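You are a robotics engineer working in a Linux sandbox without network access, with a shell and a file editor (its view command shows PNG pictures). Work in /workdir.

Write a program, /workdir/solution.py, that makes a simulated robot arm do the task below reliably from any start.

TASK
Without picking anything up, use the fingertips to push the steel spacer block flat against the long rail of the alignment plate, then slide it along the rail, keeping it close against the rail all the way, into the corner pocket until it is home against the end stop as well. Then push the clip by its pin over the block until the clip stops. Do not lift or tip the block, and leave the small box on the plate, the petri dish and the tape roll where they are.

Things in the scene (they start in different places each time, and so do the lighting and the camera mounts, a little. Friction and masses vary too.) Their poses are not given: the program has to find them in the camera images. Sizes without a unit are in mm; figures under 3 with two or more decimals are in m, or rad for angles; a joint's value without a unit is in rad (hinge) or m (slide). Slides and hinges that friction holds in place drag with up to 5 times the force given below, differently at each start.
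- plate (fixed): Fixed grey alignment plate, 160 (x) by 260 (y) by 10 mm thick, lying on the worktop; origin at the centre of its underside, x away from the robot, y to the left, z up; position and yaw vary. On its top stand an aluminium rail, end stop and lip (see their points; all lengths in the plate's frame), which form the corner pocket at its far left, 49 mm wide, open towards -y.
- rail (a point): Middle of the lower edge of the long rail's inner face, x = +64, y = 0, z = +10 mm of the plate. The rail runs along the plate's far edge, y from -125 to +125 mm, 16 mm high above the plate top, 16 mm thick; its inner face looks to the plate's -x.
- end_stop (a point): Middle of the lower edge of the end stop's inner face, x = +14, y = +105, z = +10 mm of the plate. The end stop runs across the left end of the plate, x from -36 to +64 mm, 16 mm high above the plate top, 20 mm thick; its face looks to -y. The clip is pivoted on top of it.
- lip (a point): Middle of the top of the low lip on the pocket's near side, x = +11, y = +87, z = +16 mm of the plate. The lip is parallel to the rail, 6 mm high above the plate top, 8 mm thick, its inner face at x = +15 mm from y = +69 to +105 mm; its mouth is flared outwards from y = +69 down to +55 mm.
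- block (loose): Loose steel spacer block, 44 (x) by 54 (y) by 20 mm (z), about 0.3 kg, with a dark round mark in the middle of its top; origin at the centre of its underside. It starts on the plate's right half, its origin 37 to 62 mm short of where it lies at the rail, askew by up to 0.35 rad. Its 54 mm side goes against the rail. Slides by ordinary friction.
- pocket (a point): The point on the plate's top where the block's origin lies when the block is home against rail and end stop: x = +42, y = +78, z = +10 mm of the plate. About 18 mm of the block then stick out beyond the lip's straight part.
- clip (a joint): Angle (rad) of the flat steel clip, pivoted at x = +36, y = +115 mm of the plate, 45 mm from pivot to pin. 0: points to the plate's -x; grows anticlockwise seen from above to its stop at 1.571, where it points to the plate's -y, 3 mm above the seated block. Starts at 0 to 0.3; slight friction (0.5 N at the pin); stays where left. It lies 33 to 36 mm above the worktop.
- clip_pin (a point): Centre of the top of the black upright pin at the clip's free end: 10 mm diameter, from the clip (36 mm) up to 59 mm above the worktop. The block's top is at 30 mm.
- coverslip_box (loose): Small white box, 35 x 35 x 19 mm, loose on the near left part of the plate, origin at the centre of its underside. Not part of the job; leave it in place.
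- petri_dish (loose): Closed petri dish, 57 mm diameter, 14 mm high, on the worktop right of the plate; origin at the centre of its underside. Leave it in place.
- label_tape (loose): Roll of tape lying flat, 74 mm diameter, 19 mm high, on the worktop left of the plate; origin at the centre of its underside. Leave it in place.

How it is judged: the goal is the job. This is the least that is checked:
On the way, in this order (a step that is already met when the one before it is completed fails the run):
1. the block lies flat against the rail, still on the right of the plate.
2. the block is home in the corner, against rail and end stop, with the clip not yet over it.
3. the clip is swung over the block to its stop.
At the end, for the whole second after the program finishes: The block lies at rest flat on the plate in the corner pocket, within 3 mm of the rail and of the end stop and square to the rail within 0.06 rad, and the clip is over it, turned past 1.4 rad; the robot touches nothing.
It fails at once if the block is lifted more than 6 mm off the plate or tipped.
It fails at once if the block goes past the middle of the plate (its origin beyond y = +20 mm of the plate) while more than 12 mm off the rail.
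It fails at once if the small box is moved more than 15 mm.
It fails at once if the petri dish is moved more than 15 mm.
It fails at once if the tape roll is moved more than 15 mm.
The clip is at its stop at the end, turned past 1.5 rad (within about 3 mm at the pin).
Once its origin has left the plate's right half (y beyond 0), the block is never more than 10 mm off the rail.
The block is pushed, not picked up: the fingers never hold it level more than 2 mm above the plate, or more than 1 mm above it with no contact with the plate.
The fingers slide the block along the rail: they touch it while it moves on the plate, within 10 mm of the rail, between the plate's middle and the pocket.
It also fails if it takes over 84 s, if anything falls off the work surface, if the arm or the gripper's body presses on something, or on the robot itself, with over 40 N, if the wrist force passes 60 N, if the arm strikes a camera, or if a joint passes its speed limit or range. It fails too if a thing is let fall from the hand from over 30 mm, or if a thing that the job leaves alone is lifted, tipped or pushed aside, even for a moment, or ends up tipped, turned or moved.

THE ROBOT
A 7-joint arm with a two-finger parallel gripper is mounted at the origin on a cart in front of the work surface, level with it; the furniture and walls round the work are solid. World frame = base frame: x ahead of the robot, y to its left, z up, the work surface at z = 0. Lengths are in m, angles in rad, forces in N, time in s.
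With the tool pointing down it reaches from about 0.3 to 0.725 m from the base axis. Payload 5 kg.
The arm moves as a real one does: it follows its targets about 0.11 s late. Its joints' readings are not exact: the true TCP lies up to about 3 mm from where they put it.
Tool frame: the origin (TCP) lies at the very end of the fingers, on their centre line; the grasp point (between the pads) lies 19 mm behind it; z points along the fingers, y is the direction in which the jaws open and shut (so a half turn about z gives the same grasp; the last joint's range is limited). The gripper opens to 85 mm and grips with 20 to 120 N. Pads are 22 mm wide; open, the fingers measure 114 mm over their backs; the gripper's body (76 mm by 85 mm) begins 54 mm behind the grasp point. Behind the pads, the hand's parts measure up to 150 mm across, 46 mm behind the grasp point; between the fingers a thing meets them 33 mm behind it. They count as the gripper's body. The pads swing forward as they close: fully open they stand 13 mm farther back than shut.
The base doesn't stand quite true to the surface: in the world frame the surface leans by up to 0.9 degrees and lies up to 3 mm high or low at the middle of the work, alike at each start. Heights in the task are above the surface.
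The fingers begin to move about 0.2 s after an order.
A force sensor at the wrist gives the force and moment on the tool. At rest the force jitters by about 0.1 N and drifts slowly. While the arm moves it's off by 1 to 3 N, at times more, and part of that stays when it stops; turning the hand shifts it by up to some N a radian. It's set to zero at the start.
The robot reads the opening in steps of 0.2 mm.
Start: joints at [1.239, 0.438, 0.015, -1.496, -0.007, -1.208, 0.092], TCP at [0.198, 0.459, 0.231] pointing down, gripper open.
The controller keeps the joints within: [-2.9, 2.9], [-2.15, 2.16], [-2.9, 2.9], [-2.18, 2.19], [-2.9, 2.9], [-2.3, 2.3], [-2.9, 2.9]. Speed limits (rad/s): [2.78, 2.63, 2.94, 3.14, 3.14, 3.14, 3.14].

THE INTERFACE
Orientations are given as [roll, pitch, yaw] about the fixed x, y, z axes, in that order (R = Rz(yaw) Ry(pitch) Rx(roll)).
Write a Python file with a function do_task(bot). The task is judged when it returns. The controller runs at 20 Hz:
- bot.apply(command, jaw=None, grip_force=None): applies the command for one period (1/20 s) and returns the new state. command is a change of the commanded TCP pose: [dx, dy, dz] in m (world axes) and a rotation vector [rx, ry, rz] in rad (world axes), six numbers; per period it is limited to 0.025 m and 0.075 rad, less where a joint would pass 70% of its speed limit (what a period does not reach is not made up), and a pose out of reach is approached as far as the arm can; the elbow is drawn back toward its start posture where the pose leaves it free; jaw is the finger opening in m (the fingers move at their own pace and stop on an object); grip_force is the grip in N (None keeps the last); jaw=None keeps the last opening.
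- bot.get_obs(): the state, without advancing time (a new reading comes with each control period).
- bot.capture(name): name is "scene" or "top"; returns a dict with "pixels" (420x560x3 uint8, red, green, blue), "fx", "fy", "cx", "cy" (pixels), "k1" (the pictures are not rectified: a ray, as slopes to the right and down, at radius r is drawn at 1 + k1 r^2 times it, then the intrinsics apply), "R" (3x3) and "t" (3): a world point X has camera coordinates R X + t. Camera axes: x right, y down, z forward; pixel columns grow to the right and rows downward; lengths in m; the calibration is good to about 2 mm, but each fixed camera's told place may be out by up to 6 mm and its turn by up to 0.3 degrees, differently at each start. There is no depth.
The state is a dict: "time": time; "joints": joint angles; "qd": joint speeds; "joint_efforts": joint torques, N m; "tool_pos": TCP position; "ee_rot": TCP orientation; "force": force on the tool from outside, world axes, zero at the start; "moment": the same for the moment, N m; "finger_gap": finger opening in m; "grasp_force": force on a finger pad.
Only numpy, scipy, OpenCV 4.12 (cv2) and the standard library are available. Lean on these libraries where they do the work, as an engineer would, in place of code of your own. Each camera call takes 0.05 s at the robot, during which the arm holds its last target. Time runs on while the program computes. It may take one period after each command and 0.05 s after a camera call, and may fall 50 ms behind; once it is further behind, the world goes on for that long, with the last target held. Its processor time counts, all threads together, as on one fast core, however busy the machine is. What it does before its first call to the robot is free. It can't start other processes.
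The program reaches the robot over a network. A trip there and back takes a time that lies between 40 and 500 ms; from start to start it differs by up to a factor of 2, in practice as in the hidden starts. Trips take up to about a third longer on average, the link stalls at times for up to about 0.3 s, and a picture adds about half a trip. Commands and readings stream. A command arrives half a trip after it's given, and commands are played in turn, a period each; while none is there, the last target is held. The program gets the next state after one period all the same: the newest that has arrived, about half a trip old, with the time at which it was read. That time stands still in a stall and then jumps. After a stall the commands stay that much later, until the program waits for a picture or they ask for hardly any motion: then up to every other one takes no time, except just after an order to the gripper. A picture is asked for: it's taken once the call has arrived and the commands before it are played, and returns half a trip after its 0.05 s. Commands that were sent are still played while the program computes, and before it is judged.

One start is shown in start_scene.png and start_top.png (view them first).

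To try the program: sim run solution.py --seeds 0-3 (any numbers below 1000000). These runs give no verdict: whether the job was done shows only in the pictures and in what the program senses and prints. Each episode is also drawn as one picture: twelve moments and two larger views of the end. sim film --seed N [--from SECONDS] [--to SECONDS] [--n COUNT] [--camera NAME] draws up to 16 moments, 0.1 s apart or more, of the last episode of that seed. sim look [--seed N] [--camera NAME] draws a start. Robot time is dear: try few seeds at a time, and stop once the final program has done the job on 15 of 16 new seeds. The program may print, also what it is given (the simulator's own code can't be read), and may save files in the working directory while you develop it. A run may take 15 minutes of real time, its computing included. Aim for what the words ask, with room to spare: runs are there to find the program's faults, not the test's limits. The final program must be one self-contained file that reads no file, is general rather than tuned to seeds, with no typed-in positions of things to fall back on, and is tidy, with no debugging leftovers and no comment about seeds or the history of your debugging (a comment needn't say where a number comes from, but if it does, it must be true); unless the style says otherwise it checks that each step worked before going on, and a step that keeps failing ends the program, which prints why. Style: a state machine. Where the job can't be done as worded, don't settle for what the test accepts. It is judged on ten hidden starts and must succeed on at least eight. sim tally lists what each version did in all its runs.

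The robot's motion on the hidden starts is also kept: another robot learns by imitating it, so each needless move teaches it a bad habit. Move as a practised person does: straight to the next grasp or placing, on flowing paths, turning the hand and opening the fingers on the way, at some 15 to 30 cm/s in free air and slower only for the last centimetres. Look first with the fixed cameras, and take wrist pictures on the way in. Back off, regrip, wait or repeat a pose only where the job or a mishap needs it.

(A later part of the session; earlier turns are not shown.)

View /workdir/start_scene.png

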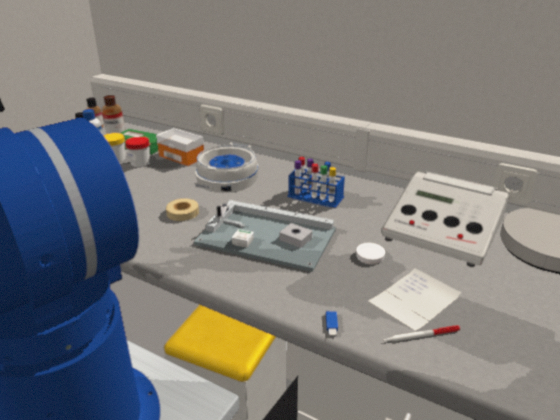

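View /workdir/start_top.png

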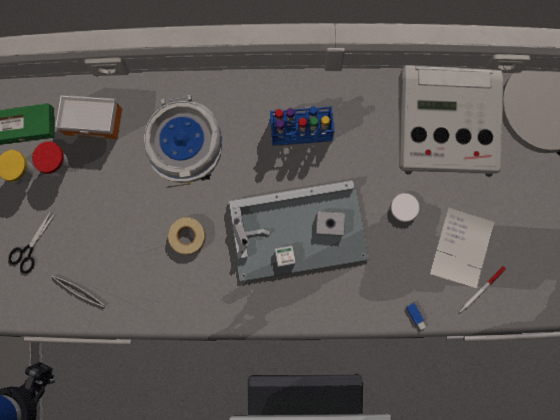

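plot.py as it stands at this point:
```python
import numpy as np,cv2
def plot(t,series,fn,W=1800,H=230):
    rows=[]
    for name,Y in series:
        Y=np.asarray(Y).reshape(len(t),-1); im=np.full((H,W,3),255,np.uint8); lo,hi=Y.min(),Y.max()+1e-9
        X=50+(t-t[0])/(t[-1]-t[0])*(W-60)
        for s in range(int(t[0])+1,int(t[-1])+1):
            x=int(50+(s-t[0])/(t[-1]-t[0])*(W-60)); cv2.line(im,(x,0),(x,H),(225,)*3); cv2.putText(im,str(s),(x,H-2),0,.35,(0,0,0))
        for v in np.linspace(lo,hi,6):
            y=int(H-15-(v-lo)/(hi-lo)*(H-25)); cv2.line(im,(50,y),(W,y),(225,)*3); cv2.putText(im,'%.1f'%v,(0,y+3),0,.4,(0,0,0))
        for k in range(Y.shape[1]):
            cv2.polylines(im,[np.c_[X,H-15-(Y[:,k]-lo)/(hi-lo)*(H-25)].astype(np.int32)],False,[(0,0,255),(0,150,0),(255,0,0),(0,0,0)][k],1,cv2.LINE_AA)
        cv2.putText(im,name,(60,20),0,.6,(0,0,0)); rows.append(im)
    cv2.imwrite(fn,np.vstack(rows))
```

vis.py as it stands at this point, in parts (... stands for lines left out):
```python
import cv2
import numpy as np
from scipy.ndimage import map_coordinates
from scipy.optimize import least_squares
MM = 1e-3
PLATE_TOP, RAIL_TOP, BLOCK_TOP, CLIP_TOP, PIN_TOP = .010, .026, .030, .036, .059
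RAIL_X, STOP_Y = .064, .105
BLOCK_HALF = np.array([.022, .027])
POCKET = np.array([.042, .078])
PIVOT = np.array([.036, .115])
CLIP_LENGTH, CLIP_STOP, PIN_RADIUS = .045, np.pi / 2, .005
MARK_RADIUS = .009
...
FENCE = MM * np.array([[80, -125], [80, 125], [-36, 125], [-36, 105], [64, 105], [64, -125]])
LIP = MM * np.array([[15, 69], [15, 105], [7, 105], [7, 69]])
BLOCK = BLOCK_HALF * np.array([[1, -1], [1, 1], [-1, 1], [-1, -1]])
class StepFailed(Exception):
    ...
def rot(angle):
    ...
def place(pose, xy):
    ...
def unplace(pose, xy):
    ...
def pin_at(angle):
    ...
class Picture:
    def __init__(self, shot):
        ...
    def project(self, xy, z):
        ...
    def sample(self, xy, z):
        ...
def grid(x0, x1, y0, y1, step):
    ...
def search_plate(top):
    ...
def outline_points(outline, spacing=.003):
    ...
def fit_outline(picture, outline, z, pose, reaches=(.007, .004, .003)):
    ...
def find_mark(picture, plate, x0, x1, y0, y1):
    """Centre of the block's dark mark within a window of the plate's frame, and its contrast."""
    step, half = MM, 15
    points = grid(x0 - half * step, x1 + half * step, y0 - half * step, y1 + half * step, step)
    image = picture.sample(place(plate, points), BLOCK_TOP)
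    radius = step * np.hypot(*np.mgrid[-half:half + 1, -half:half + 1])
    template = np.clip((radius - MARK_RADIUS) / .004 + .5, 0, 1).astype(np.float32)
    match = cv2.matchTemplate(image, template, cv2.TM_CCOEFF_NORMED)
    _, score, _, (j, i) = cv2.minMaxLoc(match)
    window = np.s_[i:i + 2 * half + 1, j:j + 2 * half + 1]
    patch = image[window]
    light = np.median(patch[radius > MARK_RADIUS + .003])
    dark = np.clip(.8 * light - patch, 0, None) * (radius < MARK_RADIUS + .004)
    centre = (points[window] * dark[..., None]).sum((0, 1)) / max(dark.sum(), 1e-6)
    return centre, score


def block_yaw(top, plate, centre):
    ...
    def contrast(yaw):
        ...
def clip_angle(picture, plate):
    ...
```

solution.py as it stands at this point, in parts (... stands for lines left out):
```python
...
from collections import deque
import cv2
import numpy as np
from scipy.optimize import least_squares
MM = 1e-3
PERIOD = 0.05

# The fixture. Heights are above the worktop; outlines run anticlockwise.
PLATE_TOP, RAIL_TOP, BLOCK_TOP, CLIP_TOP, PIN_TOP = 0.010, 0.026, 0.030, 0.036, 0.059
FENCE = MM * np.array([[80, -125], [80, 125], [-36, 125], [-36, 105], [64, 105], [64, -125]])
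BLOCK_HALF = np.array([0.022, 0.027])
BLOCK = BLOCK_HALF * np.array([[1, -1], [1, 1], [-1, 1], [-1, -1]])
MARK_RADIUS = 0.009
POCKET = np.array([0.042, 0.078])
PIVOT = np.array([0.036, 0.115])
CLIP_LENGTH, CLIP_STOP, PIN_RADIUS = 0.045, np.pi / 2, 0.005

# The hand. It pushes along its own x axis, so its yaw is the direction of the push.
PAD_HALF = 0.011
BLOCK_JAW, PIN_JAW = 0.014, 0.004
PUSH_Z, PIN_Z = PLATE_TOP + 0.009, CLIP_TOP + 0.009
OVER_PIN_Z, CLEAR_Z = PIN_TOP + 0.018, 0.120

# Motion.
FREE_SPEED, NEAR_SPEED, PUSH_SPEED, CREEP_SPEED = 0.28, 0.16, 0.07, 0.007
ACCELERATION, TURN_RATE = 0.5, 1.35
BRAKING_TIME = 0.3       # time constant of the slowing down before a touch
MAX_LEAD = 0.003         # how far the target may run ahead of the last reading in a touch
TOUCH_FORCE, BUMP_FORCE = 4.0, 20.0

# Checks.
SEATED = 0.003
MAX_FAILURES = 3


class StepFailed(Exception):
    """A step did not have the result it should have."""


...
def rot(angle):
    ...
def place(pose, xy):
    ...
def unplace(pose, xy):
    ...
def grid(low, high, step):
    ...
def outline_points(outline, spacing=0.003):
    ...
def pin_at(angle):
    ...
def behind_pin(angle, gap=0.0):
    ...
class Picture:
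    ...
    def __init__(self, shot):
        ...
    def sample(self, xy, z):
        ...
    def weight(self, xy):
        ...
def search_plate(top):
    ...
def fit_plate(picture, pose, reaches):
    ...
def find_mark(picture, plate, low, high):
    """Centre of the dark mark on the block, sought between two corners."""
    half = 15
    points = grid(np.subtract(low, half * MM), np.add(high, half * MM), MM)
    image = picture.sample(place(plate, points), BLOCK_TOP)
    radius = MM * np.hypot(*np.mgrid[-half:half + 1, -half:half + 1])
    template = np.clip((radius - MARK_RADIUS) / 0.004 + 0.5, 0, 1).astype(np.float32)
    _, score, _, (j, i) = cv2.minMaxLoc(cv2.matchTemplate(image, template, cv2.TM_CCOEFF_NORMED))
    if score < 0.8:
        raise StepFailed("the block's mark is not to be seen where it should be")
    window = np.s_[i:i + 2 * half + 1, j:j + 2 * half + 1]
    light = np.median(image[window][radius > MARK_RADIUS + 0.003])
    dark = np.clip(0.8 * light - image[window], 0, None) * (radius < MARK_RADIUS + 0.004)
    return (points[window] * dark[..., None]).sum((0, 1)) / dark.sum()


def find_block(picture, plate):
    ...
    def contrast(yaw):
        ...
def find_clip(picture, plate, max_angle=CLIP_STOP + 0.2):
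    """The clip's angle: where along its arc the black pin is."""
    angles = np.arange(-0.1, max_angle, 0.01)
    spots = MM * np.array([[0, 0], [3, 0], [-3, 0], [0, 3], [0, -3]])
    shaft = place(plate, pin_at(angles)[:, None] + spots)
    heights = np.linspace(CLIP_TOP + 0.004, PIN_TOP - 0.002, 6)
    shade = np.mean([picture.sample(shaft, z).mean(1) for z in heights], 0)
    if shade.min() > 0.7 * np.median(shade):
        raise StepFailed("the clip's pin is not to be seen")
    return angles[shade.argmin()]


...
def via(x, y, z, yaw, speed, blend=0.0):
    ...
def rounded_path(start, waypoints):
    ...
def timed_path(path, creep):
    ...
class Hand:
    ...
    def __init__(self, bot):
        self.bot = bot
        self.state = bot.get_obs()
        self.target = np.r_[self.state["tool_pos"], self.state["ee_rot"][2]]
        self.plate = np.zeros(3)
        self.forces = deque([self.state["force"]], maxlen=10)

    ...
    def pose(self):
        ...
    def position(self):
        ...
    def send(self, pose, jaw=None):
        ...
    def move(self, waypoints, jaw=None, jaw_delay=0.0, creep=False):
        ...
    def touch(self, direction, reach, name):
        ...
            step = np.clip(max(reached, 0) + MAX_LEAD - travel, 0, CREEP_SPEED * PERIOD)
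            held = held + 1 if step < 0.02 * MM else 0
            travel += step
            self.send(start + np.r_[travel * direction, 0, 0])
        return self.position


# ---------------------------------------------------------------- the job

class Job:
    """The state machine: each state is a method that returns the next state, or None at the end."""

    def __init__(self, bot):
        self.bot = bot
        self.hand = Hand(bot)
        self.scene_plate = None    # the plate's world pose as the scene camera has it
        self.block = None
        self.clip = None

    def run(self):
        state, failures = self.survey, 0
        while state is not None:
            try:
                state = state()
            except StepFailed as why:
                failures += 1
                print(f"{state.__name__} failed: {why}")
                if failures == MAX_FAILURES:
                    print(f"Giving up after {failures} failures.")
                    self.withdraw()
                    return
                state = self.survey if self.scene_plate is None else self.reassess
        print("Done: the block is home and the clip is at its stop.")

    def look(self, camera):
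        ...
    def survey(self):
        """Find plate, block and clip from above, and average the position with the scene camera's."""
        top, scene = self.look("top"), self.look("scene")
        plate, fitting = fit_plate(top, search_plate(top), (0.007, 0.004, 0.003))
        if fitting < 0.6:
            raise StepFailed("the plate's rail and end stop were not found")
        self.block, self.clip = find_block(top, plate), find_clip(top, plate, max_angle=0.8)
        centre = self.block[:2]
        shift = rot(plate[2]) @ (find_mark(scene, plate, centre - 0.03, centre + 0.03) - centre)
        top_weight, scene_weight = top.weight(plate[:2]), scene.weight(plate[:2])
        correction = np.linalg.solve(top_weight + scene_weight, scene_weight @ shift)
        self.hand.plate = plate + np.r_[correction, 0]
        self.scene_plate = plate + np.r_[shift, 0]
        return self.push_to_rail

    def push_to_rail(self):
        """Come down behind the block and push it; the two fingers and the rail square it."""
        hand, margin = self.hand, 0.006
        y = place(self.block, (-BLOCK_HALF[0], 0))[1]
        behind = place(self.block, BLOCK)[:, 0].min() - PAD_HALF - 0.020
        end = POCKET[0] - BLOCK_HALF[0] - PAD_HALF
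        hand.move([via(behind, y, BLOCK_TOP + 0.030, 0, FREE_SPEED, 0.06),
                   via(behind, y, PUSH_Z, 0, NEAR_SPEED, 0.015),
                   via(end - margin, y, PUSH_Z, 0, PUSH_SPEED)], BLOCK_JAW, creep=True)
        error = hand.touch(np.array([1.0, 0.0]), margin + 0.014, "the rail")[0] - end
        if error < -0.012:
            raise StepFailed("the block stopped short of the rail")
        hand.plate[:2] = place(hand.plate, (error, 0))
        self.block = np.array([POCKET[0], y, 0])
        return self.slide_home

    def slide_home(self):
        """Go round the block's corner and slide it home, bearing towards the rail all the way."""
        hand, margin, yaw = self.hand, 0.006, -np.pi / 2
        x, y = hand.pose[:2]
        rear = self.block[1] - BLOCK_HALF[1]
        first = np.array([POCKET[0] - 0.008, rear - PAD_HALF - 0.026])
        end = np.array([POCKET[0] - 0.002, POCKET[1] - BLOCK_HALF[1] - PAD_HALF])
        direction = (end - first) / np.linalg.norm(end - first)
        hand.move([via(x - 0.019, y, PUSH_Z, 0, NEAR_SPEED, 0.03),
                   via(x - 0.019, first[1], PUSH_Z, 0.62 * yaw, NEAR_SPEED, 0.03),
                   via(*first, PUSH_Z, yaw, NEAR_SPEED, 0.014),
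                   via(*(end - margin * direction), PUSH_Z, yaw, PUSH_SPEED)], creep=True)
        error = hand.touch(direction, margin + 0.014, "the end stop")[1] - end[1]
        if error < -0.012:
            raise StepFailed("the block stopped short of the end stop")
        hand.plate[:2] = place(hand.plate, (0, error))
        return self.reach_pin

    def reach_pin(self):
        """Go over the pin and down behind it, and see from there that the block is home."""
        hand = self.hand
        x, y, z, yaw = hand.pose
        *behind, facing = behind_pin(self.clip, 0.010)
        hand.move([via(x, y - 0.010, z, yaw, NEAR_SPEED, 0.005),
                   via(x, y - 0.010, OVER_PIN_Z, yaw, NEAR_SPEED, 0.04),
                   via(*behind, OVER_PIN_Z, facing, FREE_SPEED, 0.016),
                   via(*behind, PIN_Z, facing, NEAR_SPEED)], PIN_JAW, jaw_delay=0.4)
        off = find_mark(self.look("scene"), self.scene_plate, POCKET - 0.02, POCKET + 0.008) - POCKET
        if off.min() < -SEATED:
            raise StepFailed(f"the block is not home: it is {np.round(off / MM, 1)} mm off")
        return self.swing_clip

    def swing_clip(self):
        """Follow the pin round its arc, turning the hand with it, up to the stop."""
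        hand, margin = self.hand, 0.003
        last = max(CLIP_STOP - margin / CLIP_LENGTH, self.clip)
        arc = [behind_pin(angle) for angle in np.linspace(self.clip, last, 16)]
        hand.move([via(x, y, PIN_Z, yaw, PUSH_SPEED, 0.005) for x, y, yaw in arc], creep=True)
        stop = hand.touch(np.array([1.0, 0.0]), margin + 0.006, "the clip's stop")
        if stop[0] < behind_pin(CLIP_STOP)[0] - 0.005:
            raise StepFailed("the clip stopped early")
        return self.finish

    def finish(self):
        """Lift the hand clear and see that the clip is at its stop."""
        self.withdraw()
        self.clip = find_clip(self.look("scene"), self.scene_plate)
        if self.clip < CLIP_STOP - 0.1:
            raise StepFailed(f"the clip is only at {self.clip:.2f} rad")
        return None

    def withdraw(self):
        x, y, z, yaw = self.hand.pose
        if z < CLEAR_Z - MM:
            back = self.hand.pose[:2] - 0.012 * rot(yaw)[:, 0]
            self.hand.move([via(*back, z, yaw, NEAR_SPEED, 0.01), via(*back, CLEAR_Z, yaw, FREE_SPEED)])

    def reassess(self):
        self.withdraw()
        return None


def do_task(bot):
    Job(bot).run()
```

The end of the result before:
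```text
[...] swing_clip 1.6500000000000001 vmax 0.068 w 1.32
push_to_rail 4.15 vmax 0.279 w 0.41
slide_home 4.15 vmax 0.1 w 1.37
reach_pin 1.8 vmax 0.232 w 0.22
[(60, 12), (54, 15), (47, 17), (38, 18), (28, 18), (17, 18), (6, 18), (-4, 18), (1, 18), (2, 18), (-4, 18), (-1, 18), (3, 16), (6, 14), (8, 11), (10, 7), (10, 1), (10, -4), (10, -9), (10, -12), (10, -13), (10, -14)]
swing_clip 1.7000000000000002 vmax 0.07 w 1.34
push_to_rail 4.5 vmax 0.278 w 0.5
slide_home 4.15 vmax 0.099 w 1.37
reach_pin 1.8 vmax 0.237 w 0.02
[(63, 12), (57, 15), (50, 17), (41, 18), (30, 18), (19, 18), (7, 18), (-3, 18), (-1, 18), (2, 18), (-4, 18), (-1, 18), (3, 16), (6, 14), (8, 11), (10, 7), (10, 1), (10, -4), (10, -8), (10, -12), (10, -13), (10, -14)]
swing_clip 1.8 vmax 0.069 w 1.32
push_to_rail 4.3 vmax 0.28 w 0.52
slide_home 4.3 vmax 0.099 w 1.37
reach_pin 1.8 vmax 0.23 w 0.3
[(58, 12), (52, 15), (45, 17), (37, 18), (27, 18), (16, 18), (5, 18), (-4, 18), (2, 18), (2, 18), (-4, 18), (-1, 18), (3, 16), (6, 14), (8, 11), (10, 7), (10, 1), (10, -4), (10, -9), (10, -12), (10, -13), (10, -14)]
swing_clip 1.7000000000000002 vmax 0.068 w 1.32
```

```bash
cd /workdir; cat > an.py <<'E'
import sys,pickle,glob,os
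from solution import *
from plot import plot
np.set_printoptions(precision=1,suppress=True,linewidth=200)
fs=sorted(glob.glob('logs/r_*.pkl'),key=os.path.getmtime)[-int(sys.argv[1]):]
T=[]
for i,f in enumerate(fs):
    d=pickle.load(open(f,'rb')); L=d['L']; P=d['plate']; t=L[:,0]
    F=np.c_[L[:,11:13]@rot(P[2]),L[:,13]]; p=np.c_[unplace(P,L[:,5:7]),L[:,7]]*1e3; c=np.c_[unplace(P,L[:,1:3]),L[:,3]]*1e3
    k=np.argmax(p[:,2]<50)
    plot(t[k:],[('pos',p[k:]),('x, z',np.c_[np.clip(p[k:,0],0,45),np.clip(c[k:,0],0,45),np.clip(p[k:,2],0,50)]),('F',F[k:]),('Fclip',np.clip(F[k:],-8,8))],f'pics/p{i}.png')
    top=Picture(d['pics'][0][1]); pt,_=fit_plate(top,search_plate(top),(.007,.004,.003))
    sc=Picture(d['pics'][1][1]); sp=d['sp']; sf,q=fit_plate(sc,sp,(.005,.004))
    out=[f[5:],'top err',unplace(P,pt[:2])*1e3,'scene err',unplace(P,sp[:2])*1e3,'peaks',np.array([np.linalg.norm(F[e[1]:e[2]+20],axis=1).max() for e in d['ev']]),'zmin',round(p[:,2].min(),1)]
    if len(d['pics'])>3:
        h=Picture(d['pics'][2][1]); e=Picture(d['pics'][-1][1])
        try:
          for s in (sp,sf): out+=['|',(find_mark(h,s,POCKET-.02,POCKET+.008)-POCKET)*1e3,round(find_clip(e,s),2)]
        except StepFailed as x: out.append(x)
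    print(*out)
    row=[]
    for n,s in d['pics'][2:4]:
        X=s['R']@np.r_[place(sp,POCKET),.04]+s['t']; u=(X[:2]/X[2]*s['fx']+[s['cx'],s['cy']]).astype(int)
        row.append(cv2.resize(s['pixels'][u[1]-40:u[1]+30,u[0]-50:u[0]+40,::-1],None,fx=5,fy=5,interpolation=cv2.INTER_CUBIC))
    T+=row+[np.zeros((350,450,3),np.uint8)]*(2-len(row))
while len(T)%4: T.append(T[0]*0)
cv2.imwrite('pics/a.png',np.vstack([np.hstack(T[i:i+4]) for i in range(0,len(T),4)]))
E
cat solution.py tail.py > dev.py; sim run dev.py --seeds 0-1; python3 an.py 2
```

```text
seed 0: ran (18.72 s, 0.09 s of it while the program computed)
  peaks (forces smoothed over 0.04 s; joint_speed as a share of its limit): {'wrist_N': 27.12, 'joint_speed': 0.43}
  printed:
       the rail t 5.5 creep 0.75 [  5.3 -62.2]
       the end stop t 11.3 creep 1.65 [40.3 42.8]
       the clip's stop t 16.0 creep 0.85 [20.1 70.8]
    Done: the block is home and the clip is at its stop.
    logs/r_3712_56119.pkl
seed 1: ran (18.48 s, 0.21 s of it while the program computed)
  peaks (forces smoothed over 0.04 s; joint_speed as a share of its limit): {'wrist_N': 18.94, 'joint_speed': 0.43}
  printed:
       the rail t 6.0 creep 1.20 [  9.  -65.3]
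       the end stop t 11.2 creep 1.00 [40.3 38.5]
       the clip's stop t 15.8 creep 0.90 [20.6 71.1]
    Done: the block is home and the clip is at its stop.
    logs/r_3145_52788.pkl
seed 0 drawn, picture: /workdir/pics/film_14_0.png
seed 1 drawn, picture: /workdir/pics/film_14_1.png
2 run
r_3145_52788.pkl top err [-1.6  6.8] scene err [ 0.4 -2.8] peaks [21.7  9.4 18.5] zmin 15.1 | [0.9 0.3] 1.57 | [1.7 1.2] 1.55
r_3712_56119.pkl top err [ 4.7 -2.1] scene err [ 0.9 -3.9] peaks [28.2 20.3 16.8] zmin 15.2 | [1.6 1.1] 1.54 | [1.8 0.5] 1.59
```

View /workdir/pics/film_14_0.png

View /workdir/pics/p1.png

View /workdir/pics/a.png

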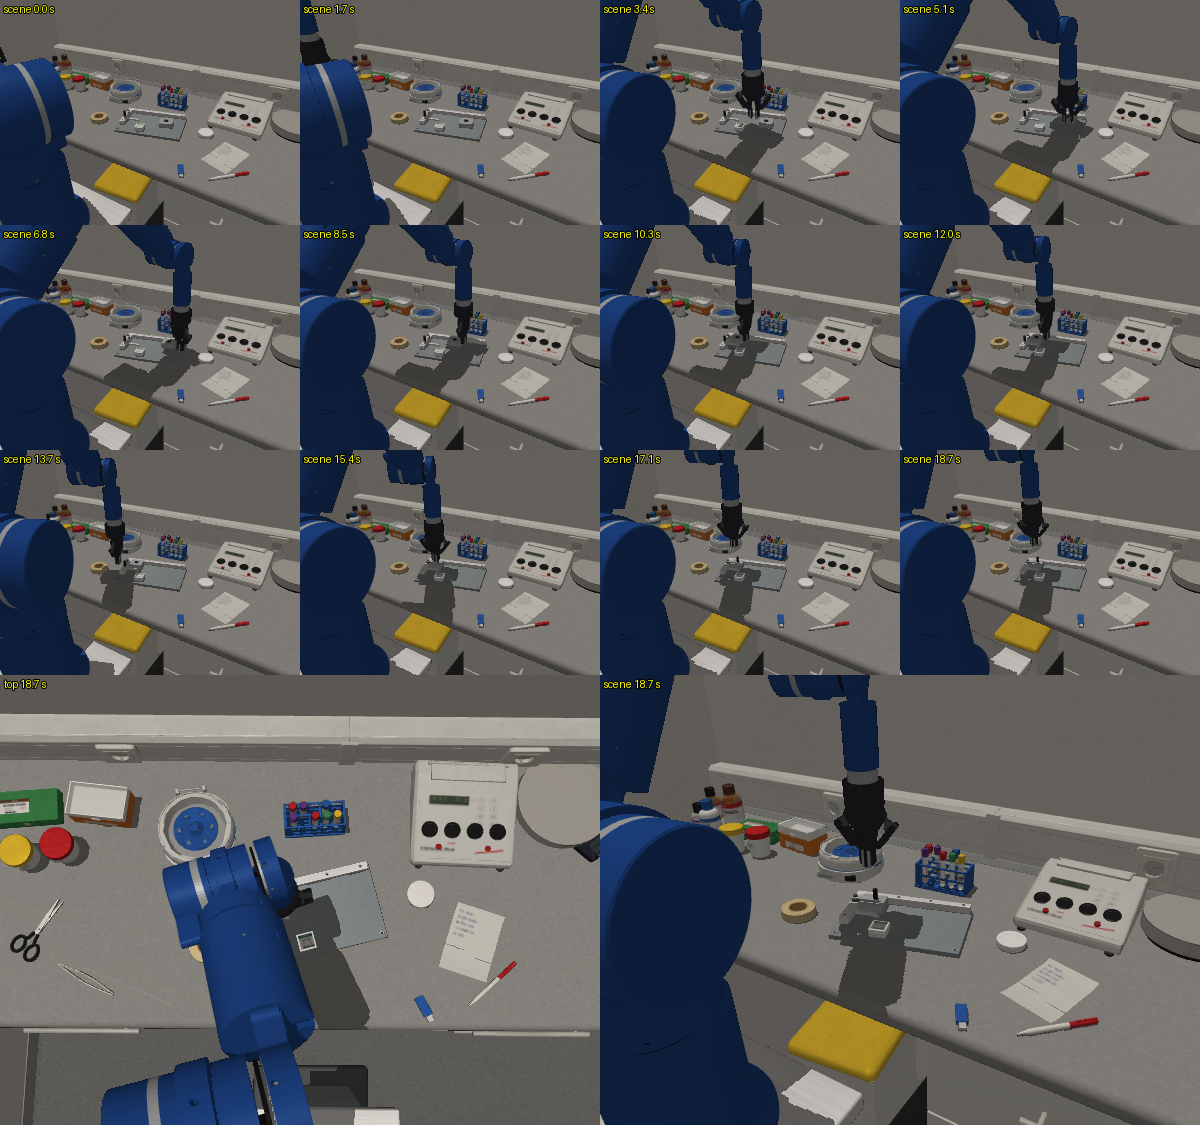

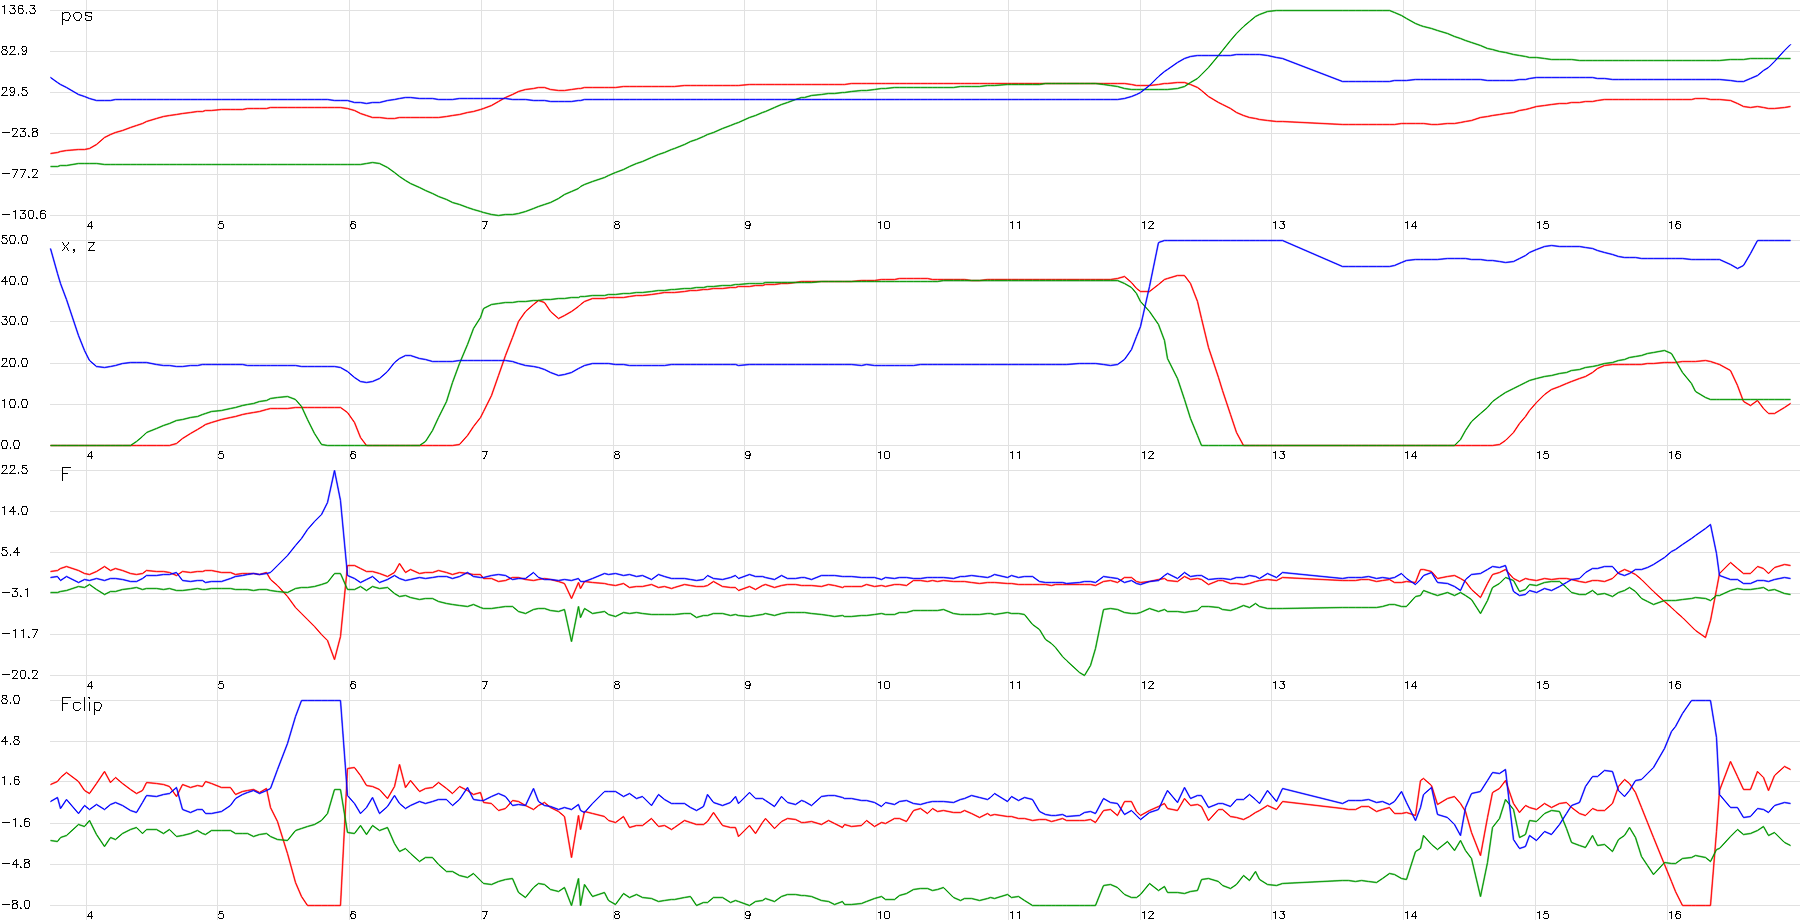

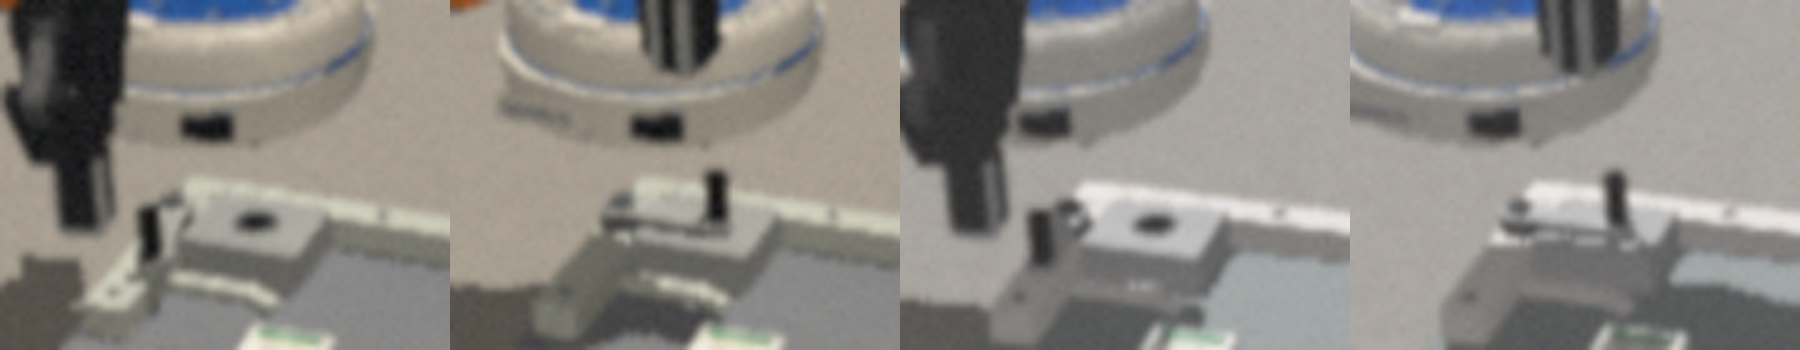

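```bash
cd /workdir; python3 - <<'E'
s=open('solution.py').read()
def R(a,b):
    global s
    assert s.count(a)==1,a
    s=s.replace(a,b)
R("# The hand. It pushes along its own x axis, so its yaw is the direction of the push.","# The hand. The pads' flat sides, which do the pushing, face along its x axis.")
R("PUSH_Z, PIN_Z = PLATE_TOP + 0.009,","PUSH_Z, PIN_Z = PLATE_TOP + 0.010,")
R("OVER_PIN_Z, CLEAR_Z = PIN_TOP + 0.018, 0.120\n","OVER_BLOCK_Z, OVER_PIN_Z, CLEAR_Z = BLOCK_TOP + 0.030, PIN_TOP + 0.018, 0.120\nROOMY_Y = -0.030         # right of this the hand has room to work without nearing the small box\n")
R("TOUCH_FORCE, BUMP_FORCE = 4.0, 20.0","TOUCH_FORCE, BUMP_FORCE = 3.5, 24.0")
R("SEATED = 0.003\n","SEATED = 0.003           # largest gap to rail or end stop, as seen by the scene camera\nCLIP_SHUT = 1.48         # smallest clip angle, as seen by the scene camera\n")
R("""    if score < 0.8:""","""    if score < 0.6:""")
R("""    light = np.median(image[window][radius > MARK_RADIUS + 0.003])
    dark = np.clip(0.8 * light - image[window], 0, None) * (radius < MARK_RADIUS + 0.004)
""","""    patch = image[window]
    mark = np.median(patch[radius < MARK_RADIUS / 2])
    surround = np.percentile(patch[radius > MARK_RADIUS + 0.003], 15)    # its shaded part, if any
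    dark = np.clip((mark + 2 * surround) / 3 - patch, 1e-6, None) * (radius < MARK_RADIUS + 0.004)
""")
R("""        self.forces = deque([self.state["force"]], maxlen=10)
""","""        self.heading = np.zeros(3)    # direction of the last commanded step, in the world
        self.forces = deque([self.state["force"]], maxlen=8)
""")
a=s.index("    def send("); b=s.index("# ---------------------------------------------------------------- the job")
s=s[:a]+'''    @property
    def is_clear(self):
        return self.target[2] > CLEAR_Z - MM

    def send(self, pose, jaw=None):
        """Command a pose for one period."""
        target = np.r_[place(self.plate, pose[:2]), pose[2], pose[3] + self.plate[2]]
        change, self.target = target - self.target, target
        distance = np.linalg.norm(change[:3])
        if distance > 1e-6:
            self.heading = change[:3] / distance
        self.state = self.bot.apply(np.r_[change[:3], 0, 0, change[3]], jaw=jaw)
        self.forces.append(self.state["force"])

    def move(self, waypoints, jaw=None, jaw_delay=0.0, creep=False):
        """Follow the waypoints in one flowing motion, and break off at an obstacle."""
        origin = self.state["tool_pos"]
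        for k, pose in enumerate(timed_path(rounded_path(self.pose, waypoints), creep)):
            self.send(pose, jaw if k * PERIOD >= jaw_delay else None)
            # Readings come late: until they show the hand under way, their force is the last touch's.
            under_way = np.linalg.norm(self.state["tool_pos"] - origin) > 0.003
            if under_way and -self.state["force"] @ self.heading > BUMP_FORCE:
                raise StepFailed("the fingers met something on their way")

    def touch(self, direction, reach, name):
        """Creep on until the push meets a stop; returns where the fingertips then are."""
        against = -rot(self.plate[2]) @ direction
        sliding_force = np.median(self.forces, axis=0)[:2] @ against
        start = self.pose
        travel, held = 0.0, 0
        while True:
            reached = (self.position - start[:2]) @ direction
            # Readings from before the creep began are rougher, as the arm is still braking.
            threshold = TOUCH_FORCE if reached > 0 else 2 * TOUCH_FORCE
            if self.state["force"][:2] @ against - sliding_force > threshold:
                return self.position
            if reached > reach or held * PERIOD > 2:
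                raise StepFailed(f"{name} was not felt where it should be")
            step = np.clip(max(reached, 0) + MAX_LEAD - travel, 0, CREEP_SPEED * PERIOD)
            held = held + 1 if step < 0.02 * MM else 0
            travel += step
            self.send(start + np.r_[travel * direction, 0, 0])

    def withdraw(self):
        """Back off from whatever the fingers touch and rise out of the scene camera's way."""
        if not self.is_clear:
            _, _, z, yaw = self.pose
            back = self.position - 0.010 * self.heading[:2] @ rot(self.plate[2])
            self.move([via(*back, z + 0.004, yaw, NEAR_SPEED, 0.01),
                       via(*back, CLEAR_Z, yaw, FREE_SPEED)])


'''+s[b:]
R("""        self.block = None
        self.clip = None
""","""        self.block = None          # (x, y, yaw) on the plate
        self.clip = None           # angle
        self.block_home = False
""")
a=s.index("                if failures == MAX_FAILURES"); b=s.index("    def look(")
s=s[:a]+'''                if state == self.give_up:
                    state = None
                elif failures == MAX_FAILURES:
                    state = self.give_up
                else:
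                    state = self.survey if self.scene_plate is None else self.reassess

'''+s[b:]
a=s.index("    def push_to_rail(")
s=s[:a]+'''    def push_to_rail(self):
        """Come down behind the block and push it; the two fingers and the rail square it."""
        hand, margin = self.hand, 0.007
        y = min(place(self.block, (-BLOCK_HALF[0], 0))[1], 0.060)    # further left stands the pin
        roomy = y < ROOMY_Y
        behind = place(self.block, BLOCK)[:, 0].min() - PAD_HALF - (0.020 if roomy else 0.008)
        end = POCKET[0] - BLOCK_HALF[0] - PAD_HALF
        hand.move([via(behind, y, OVER_BLOCK_Z, 0, FREE_SPEED, 0.06),
                   via(behind, y, PUSH_Z, 0, NEAR_SPEED, 0.015),
                   via(end - margin, y, PUSH_Z, 0, PUSH_SPEED)], BLOCK_JAW, creep=True)
        error = hand.touch(np.array([1.0, 0.0]), margin + MAX_OFFSET, "the rail")[0] - end
        if error < -MAX_OFFSET:
            raise StepFailed("the block stopped short of the rail")
        hand.plate[:2] = place(hand.plate, (error, 0))
        self.block = np.array([POCKET[0], y, 0])
        return self.slide_home if roomy else self.reassess

    def slide_home(self):
        """Get behind the block's right end and slide it home, bearing towards the rail all the way."""
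        hand, margin, yaw = self.hand, 0.007, -np.pi / 2
        first = np.array([POCKET[0] - 0.008, self.block[1] - BLOCK_HALF[1] - PAD_HALF - 0.026])
        end = np.array([POCKET[0] - 0.002, POCKET[1] - BLOCK_HALF[1] - PAD_HALF])
        direction = (end - first) / np.linalg.norm(end - first)
        if hand.is_clear:
            way_in = [via(*first, OVER_BLOCK_Z, yaw, FREE_SPEED, 0.03)]
        else:
            x, y = hand.pose[:2] - (0.020, 0)
            way_in = [via(x, y, PUSH_Z + 0.005, 0, NEAR_SPEED, 0.03),
                      via(x, first[1], PUSH_Z + 0.005, 0.62 * yaw, NEAR_SPEED, 0.03)]
        hand.move(way_in + [via(*first, PUSH_Z, yaw, NEAR_SPEED, 0.014),
                            via(*(end - margin * direction), PUSH_Z, yaw, PUSH_SPEED)],
                  BLOCK_JAW, creep=True)
        error = hand.touch(direction, margin + MAX_OFFSET, "the end stop")[1] - end[1]
        if error < -MAX_OFFSET:
            raise StepFailed("the block stopped short of the end stop")
        hand.plate[:2] = place(hand.plate, (0, error))
        return self.reach_pin

    def reach_pin(self):
        """Go over the pin and down behind it, and see from there that the block is home."""
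        hand = self.hand
        x, y, z, yaw = hand.pose
        *behind, facing = behind_pin(self.clip, 0.010)
        way_out = [] if hand.is_clear else [via(x, y - 0.010, z, yaw, NEAR_SPEED, 0.005),
                                            via(x, y - 0.010, OVER_PIN_Z, yaw, NEAR_SPEED, 0.04)]
        hand.move(way_out + [via(*behind, OVER_PIN_Z, facing, FREE_SPEED, 0.016),
                             via(*behind, PIN_Z, facing, NEAR_SPEED)], PIN_JAW, jaw_delay=0.4)
        if not self.block_home:
            mark = find_mark(self.look("scene"), self.scene_plate, POCKET - 0.02, POCKET + 0.008)
            if (POCKET - mark).max() > SEATED:
                raise StepFailed(f"the block is {np.round((POCKET - mark) / MM, 1)} mm from home")
            self.block_home = True
        return self.swing_clip

    def swing_clip(self):
        """Follow the pin round its arc, turning the hand with it, up to the stop."""
        hand, margin = self.hand, 0.003
        angles = np.linspace(self.clip, CLIP_STOP - margin / CLIP_LENGTH, 16)
        hand.move([via(x, y, PIN_Z, yaw, PUSH_SPEED, 0.005) for x, y, yaw in map(behind_pin, angles)],
                  creep=True)
        stop = hand.touch(np.array([1.0, 0.0]), margin + 0.006, "the clip's stop")
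        if stop[0] < behind_pin(CLIP_STOP)[0] - 0.005:
            raise StepFailed("the clip stopped early")
        return self.check_clip

    def check_clip(self):
        """Lift the hand clear and see that the clip is at its stop."""
        self.hand.withdraw()
        self.clip = find_clip(self.look("scene"), self.scene_plate)
        if self.clip < CLIP_SHUT:
            raise StepFailed(f"the clip is only at {self.clip:.2f} rad")
        return self.done

    def reassess(self):
        """After a mishap: lift the hand, see how things lie and go on with the step that is due."""
        self.hand.withdraw()
        scene = self.look("scene")
        self.clip = find_clip(scene, self.scene_plate)
        if self.block_home:
            return self.reach_pin if self.clip < CLIP_SHUT else self.done
        self.block = find_block(scene, self.scene_plate)
        to_rail, to_stop = POCKET - self.block[:2]
        if to_rail > SEATED:
            return self.push_to_rail
        return self.slide_home if to_stop > SEATED else self.reach_pin

    def done(self):
        print("Done: the block is home and the clip is at its stop.")

    def give_up(self):
        print(f"Giving up after {MAX_FAILURES} failed steps.")
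        self.hand.withdraw()


def do_task(bot):
    Job(bot).run()
'''
R("MAX_FAILURES = 3","MAX_OFFSET = 0.014       # how far from where the cameras put it a stop may be felt\nMAX_FAILURES = 3")
open('solution.py','w').write(s)
E
cat solution.py tail.py > dev.py; sim run dev.py --seeds 2-7; python3 an.py 6
```

View /workdir/pics/a.png

```text
seed 2: ran (19.16 s)
  peaks (forces smoothed over 0.04 s; joint_speed as a share of its limit): {'wrist_N': 22.24, 'joint_speed': 0.42}
  printed:
       the rail t 6.2 creep 1.25 [  6.2 -72.1]
       the end stop t 11.4 creep 1.05 [40.1 37.1]
       the clip's stop t 16.3 creep 0.95 [20.6 71.3]
    Done: the block is home and the clip is at its stop.
    logs/r_4277_54458.pkl
seed 3: ran (19.99 s, 0.05 s of it while the program computed)
  peaks (forces smoothed over 0.04 s; joint_speed as a share of its limit): {'wrist_N': 20.55, 'joint_speed': 0.42}
  printed:
       the rail t 6.5 creep 1.45 [  8.7 -61.7]
       the end stop t 12.2 creep 1.60 [40.2 42. ]
       the clip's stop t 17.2 creep 1.10 [21.  71.2]
    Done: the block is home and the clip is at its stop.
    logs/r_3295_54242.pkl
seed 4: ran (20.08 s, 0.06 s of it while the program computed)
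  peaks (forces smoothed over 0.04 s; joint_speed as a share of its limit): {'wrist_N': 18.76, 'joint_speed': 0.41}
  printed:
       the rail t 7.1 creep 2.65 [ 13.1 -68.8]
       the end stop t 12.8 creep 1.50 [40.1 40.1]
       the clip's stop t 17.5 creep 0.80 [20.2 71. ]
    Done: the block is home and the clip is at its stop.
    logs/r_3474_56320.pkl
seed 5: ran (19.73 s)
  peaks (forces smoothed over 0.04 s; joint_speed as a share of its limit): {'wrist_N': 26.06, 'joint_speed': 0.41}
  printed:
       the rail t 6.7 creep 1.60 [  9.  -60.7]
       the end stop t 12.3 creep 1.60 [39.7 41.1]
       the clip's stop t 17.1 creep 0.90 [20.5 71. ]
    Done: the block is home and the clip is at its stop.
    logs/r_3380_55059.pkl
seed 6: ran (18.95 s)
  peaks (forces smoothed over 0.04 s; joint_speed as a share of its limit): {'wrist_N': 19.45, 'joint_speed': 0.42}
  printed:
       the rail t 5.8 creep 1.25 [  5.3 -58.4]
       the end stop t 11.1 creep 1.35 [40.1 39. ]
       the clip's stop t 16.2 creep 1.15 [21.4 70.9]
    Done: the block is home and the clip is at its stop.
    logs/r_392_53903.pkl
seed 7: ran (19.73 s)
  peaks (forces smoothed over 0.04 s; joint_speed as a share of its limit): {'wrist_N': 16.87, 'joint_speed': 0.42}
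  printed:
       the rail t 6.3 creep 1.50 [  7.6 -60.5]
       the end stop t 12.2 creep 1.80 [40.2 40.3]
       the clip's stop t 17.0 creep 0.95 [20.9 71.2]
    Done: the block is home and the clip is at its stop.
    logs/r_1055_53900.pkl
seed 2 drawn, picture: /workdir/pics/film_20_2.png
seed 3 drawn, picture: /workdir/pics/film_20_3.png
seed 4 drawn, picture: /workdir/pics/film_20_4.png
seed 5 drawn, picture: /workdir/pics/film_20_5.png
seed 6 drawn, picture: /workdir/pics/film_20_6.png
seed 7 drawn, picture: /workdir/pics/film_20_7.png
6 run
r_3295_54242.pkl top err [ 2.  -5.6] scene err [-0.6  0.7] peaks [22.1 12.9 16.2] zmin 19.2 | [-0.7 -1.4] 1.59 | [1.8 1.1] 1.56
r_3474_56320.pkl top err [-5.1  0.5] scene err [-2.5  0.1] peaks [19.1 12.4 13.7] zmin 18.3 | [-0.9  0.8] 1.52 | [2.  1.2] 1.57
r_3380_55059.pkl top err [-0.3 -1.1] scene err [ 0.5 -0.8] peaks [27.  15.1 15.9] zmin 19.2 | [-1.5 -0.3] 1.53 | [1.3 0.6] 1.57
r_4277_54458.pkl top err [6.7 0.6] scene err [-3.6  2.5] peaks [23.7 14.6 17.4] zmin 18.5 | [-1.6  0.7] 1.58 | [0.2 1.3] 1.6
r_392_53903.pkl top err [ 3.  -2.1] scene err [7.3 5.2] peaks [19.7 18.4 17.3] zmin 18.2 | [0.5 0.1] 1.57 | [1.3 0.8] 1.57
r_1055_53900.pkl top err [ 4.1 -0.2] scene err [-4.6 -2.6] peaks [18.5 17.9 15.5] zmin 18.3 | [-0.5 -1. ] 1.59 | [1.2 0.8] 1.57
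```

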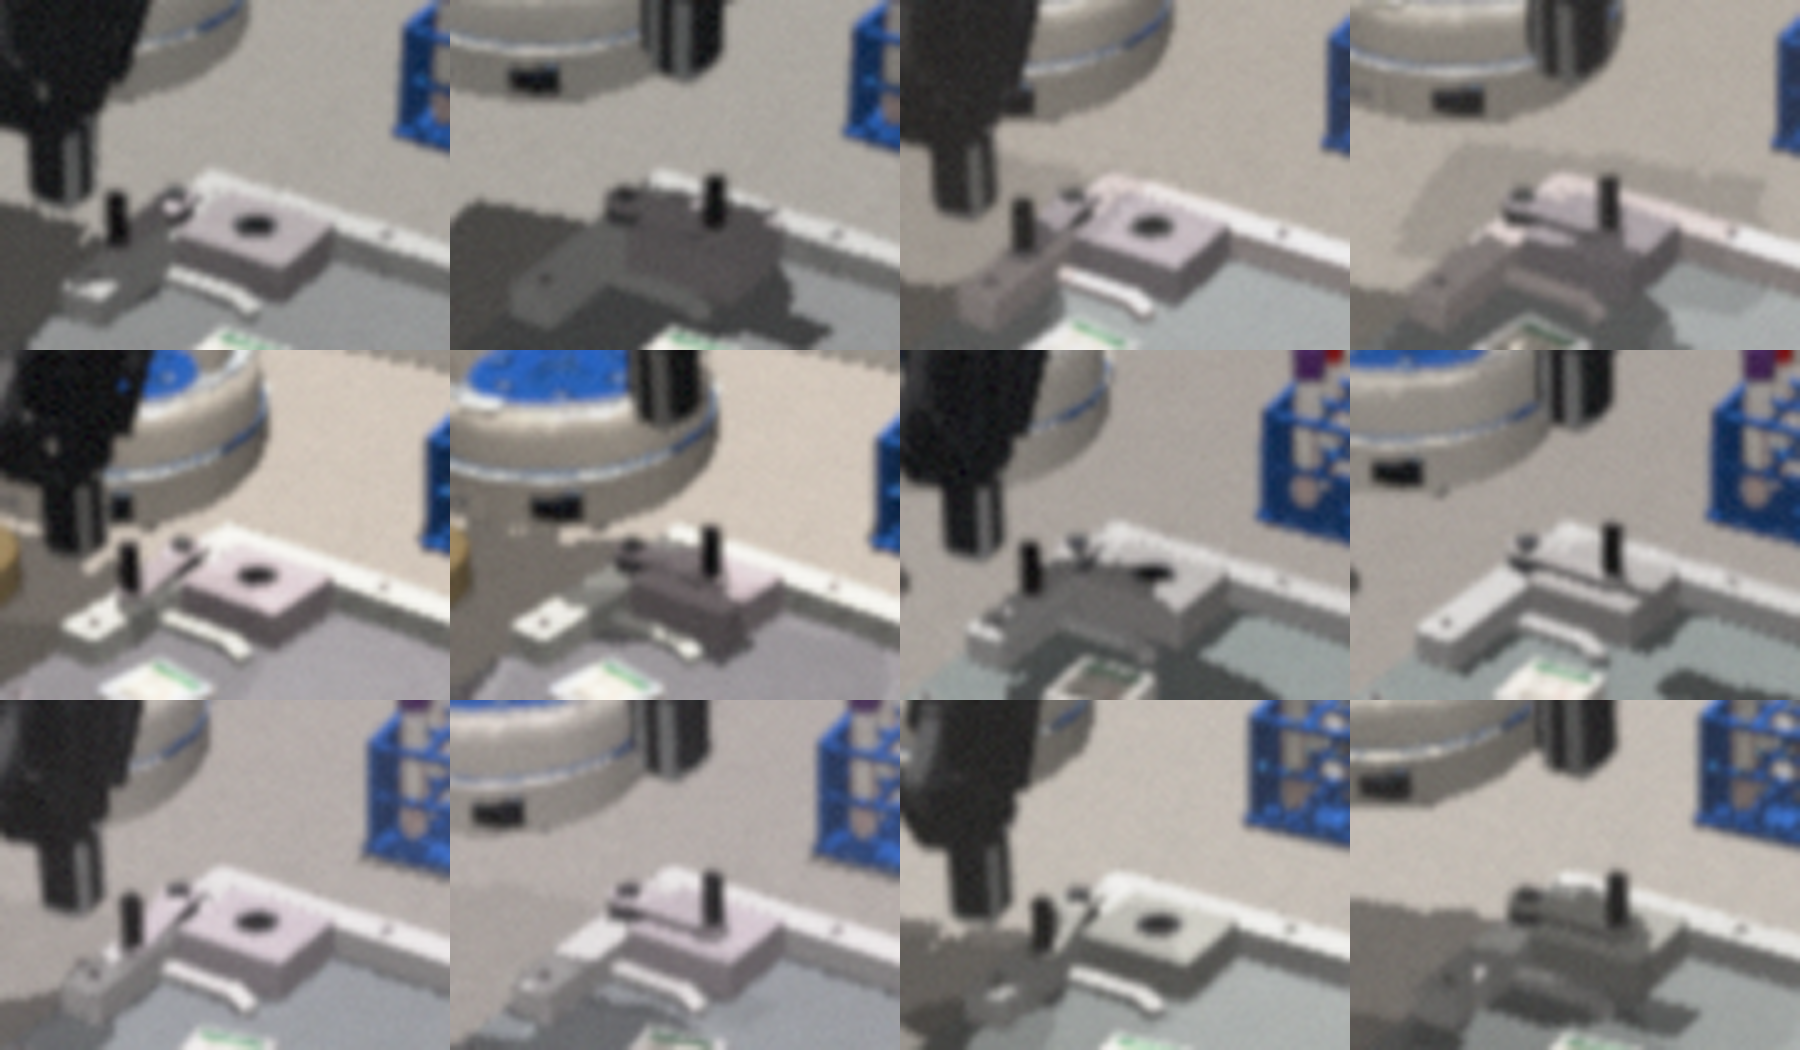

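```bash
cd /workdir; python3 - <<'E'
s=open('solution.py').read()
def R(a,b):
    global s
    assert s.count(a)==1,a
    s=s.replace(a,b)
R("MARK_RADIUS = 0.009\n","MARK_RADIUS, MARK_Z = 0.009, BLOCK_TOP + 0.001    # as the mark appears in the pictures\n")
R("image = picture.sample(place(plate, points), BLOCK_TOP)","image = picture.sample(place(plate, points), MARK_Z)")
R("self.scene_plate = plate + np.r_[shift, 0]","self.scene_plate, _ = fit_plate(scene, plate + np.r_[shift, 0], (0.005, 0.004))")
R("SEATED = 0.003 ","SEATED = 0.0025")
open('solution.py','w').write(s)
E
cat > t2.py <<'E'
import pickle,glob
src=open('solution.py').read().replace("    if score < 0.6:","    print('s%.2f'%score,end=' ')\n    if score < 0.6:").replace("    if shade.min() >","    print('r%.2f'%(shade.min()/np.median(shade)),end=' ')\n    if shade.min() >")
exec(src)
np.set_printoptions(precision=2,suppress=True)
for f in sorted(glob.glob('logs/r_*.pkl')):
    d=pickle.load(open(f,'rb'))
    class B:
        def get_obs(s): return dict(tool_pos=np.zeros(3),ee_rot=np.zeros(3),force=np.zeros(3))
        def capture(s,n): return d['pics'][n=='scene'][1]
    j=Job(B()); j.survey(); h,e=Picture(d['pics'][2][1]),Picture(d['pics'][-1][1]); sp=j.scene_plate
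    print('fused',unplace(d['plate'],j.hand.plate[:2])*1e3,(find_block(Picture(d['pics'][1][1]),sp)-j.block)*[1e3,1e3,1],(find_mark(h,sp,POCKET-.02,POCKET+.008)-POCKET)*1e3,round(find_block(h,sp)[2],2),round(find_clip(e,sp),2))
E
python3 t2.py; sim film --seed 5 --from 4.5 --to 12.5 --n 16 --camera scene
```

```text
s0.99 r0.29 s0.97 s0.97 s0.95 s0.95 r0.51 fused [ 1.05 -0.51] [1.34 0.84 0.02] [-0.19 -0.1 ] 0.02 1.57
s0.98 r0.20 s0.96 s0.96 s0.95 s0.95 r0.30 fused [-0.33  1.39] [0.14 0.04 0.  ] [-0.02  0.54] 0.02 1.55
s0.98 r0.36 s0.97 s0.97 s0.96 s0.96 r0.37 fused [-0.05 -2.26] [0.59 2.29 0.  ] [0.34 0.42] -0.02 1.55
s0.99 r0.31 s0.97 s0.97 s0.95 s0.95 r0.36 fused [-0.32 -1.36] [0.26 0.66 0.  ] [-0.14 -0.44] 0.02 1.57
s0.99 r0.21 s0.97 s0.97 s0.96 s0.96 r0.38 fused [-4.42 -0.28] [ 0.27 -0.03  0.  ] [0.52 0.25] -0.02 1.57
s0.99 r0.23 s0.97 s0.96 s0.96 s0.96 r0.43 fused [ 3.35 -2.93] [ 0.46 -1.44 -0.02] [ 0.17 -0.06] -0.02 1.58
s0.99 r0.37 s0.97 s0.97 s0.96 s0.96 r0.36 fused [3.35 0.75] [ 0.01 -0.03  0.  ] [ 0.06 -0.09] 0.0 1.57
s0.99 r0.39 s0.96 s0.96 s0.74 s0.74 r0.26 fused [2.51 2.66] [ 1.35 -0.41  0.  ] [-1.2   0.26] 0.08 1.6
picture: /workdir/pics/part_0_5.png
```

View /workdir/pics/part_0_5.png

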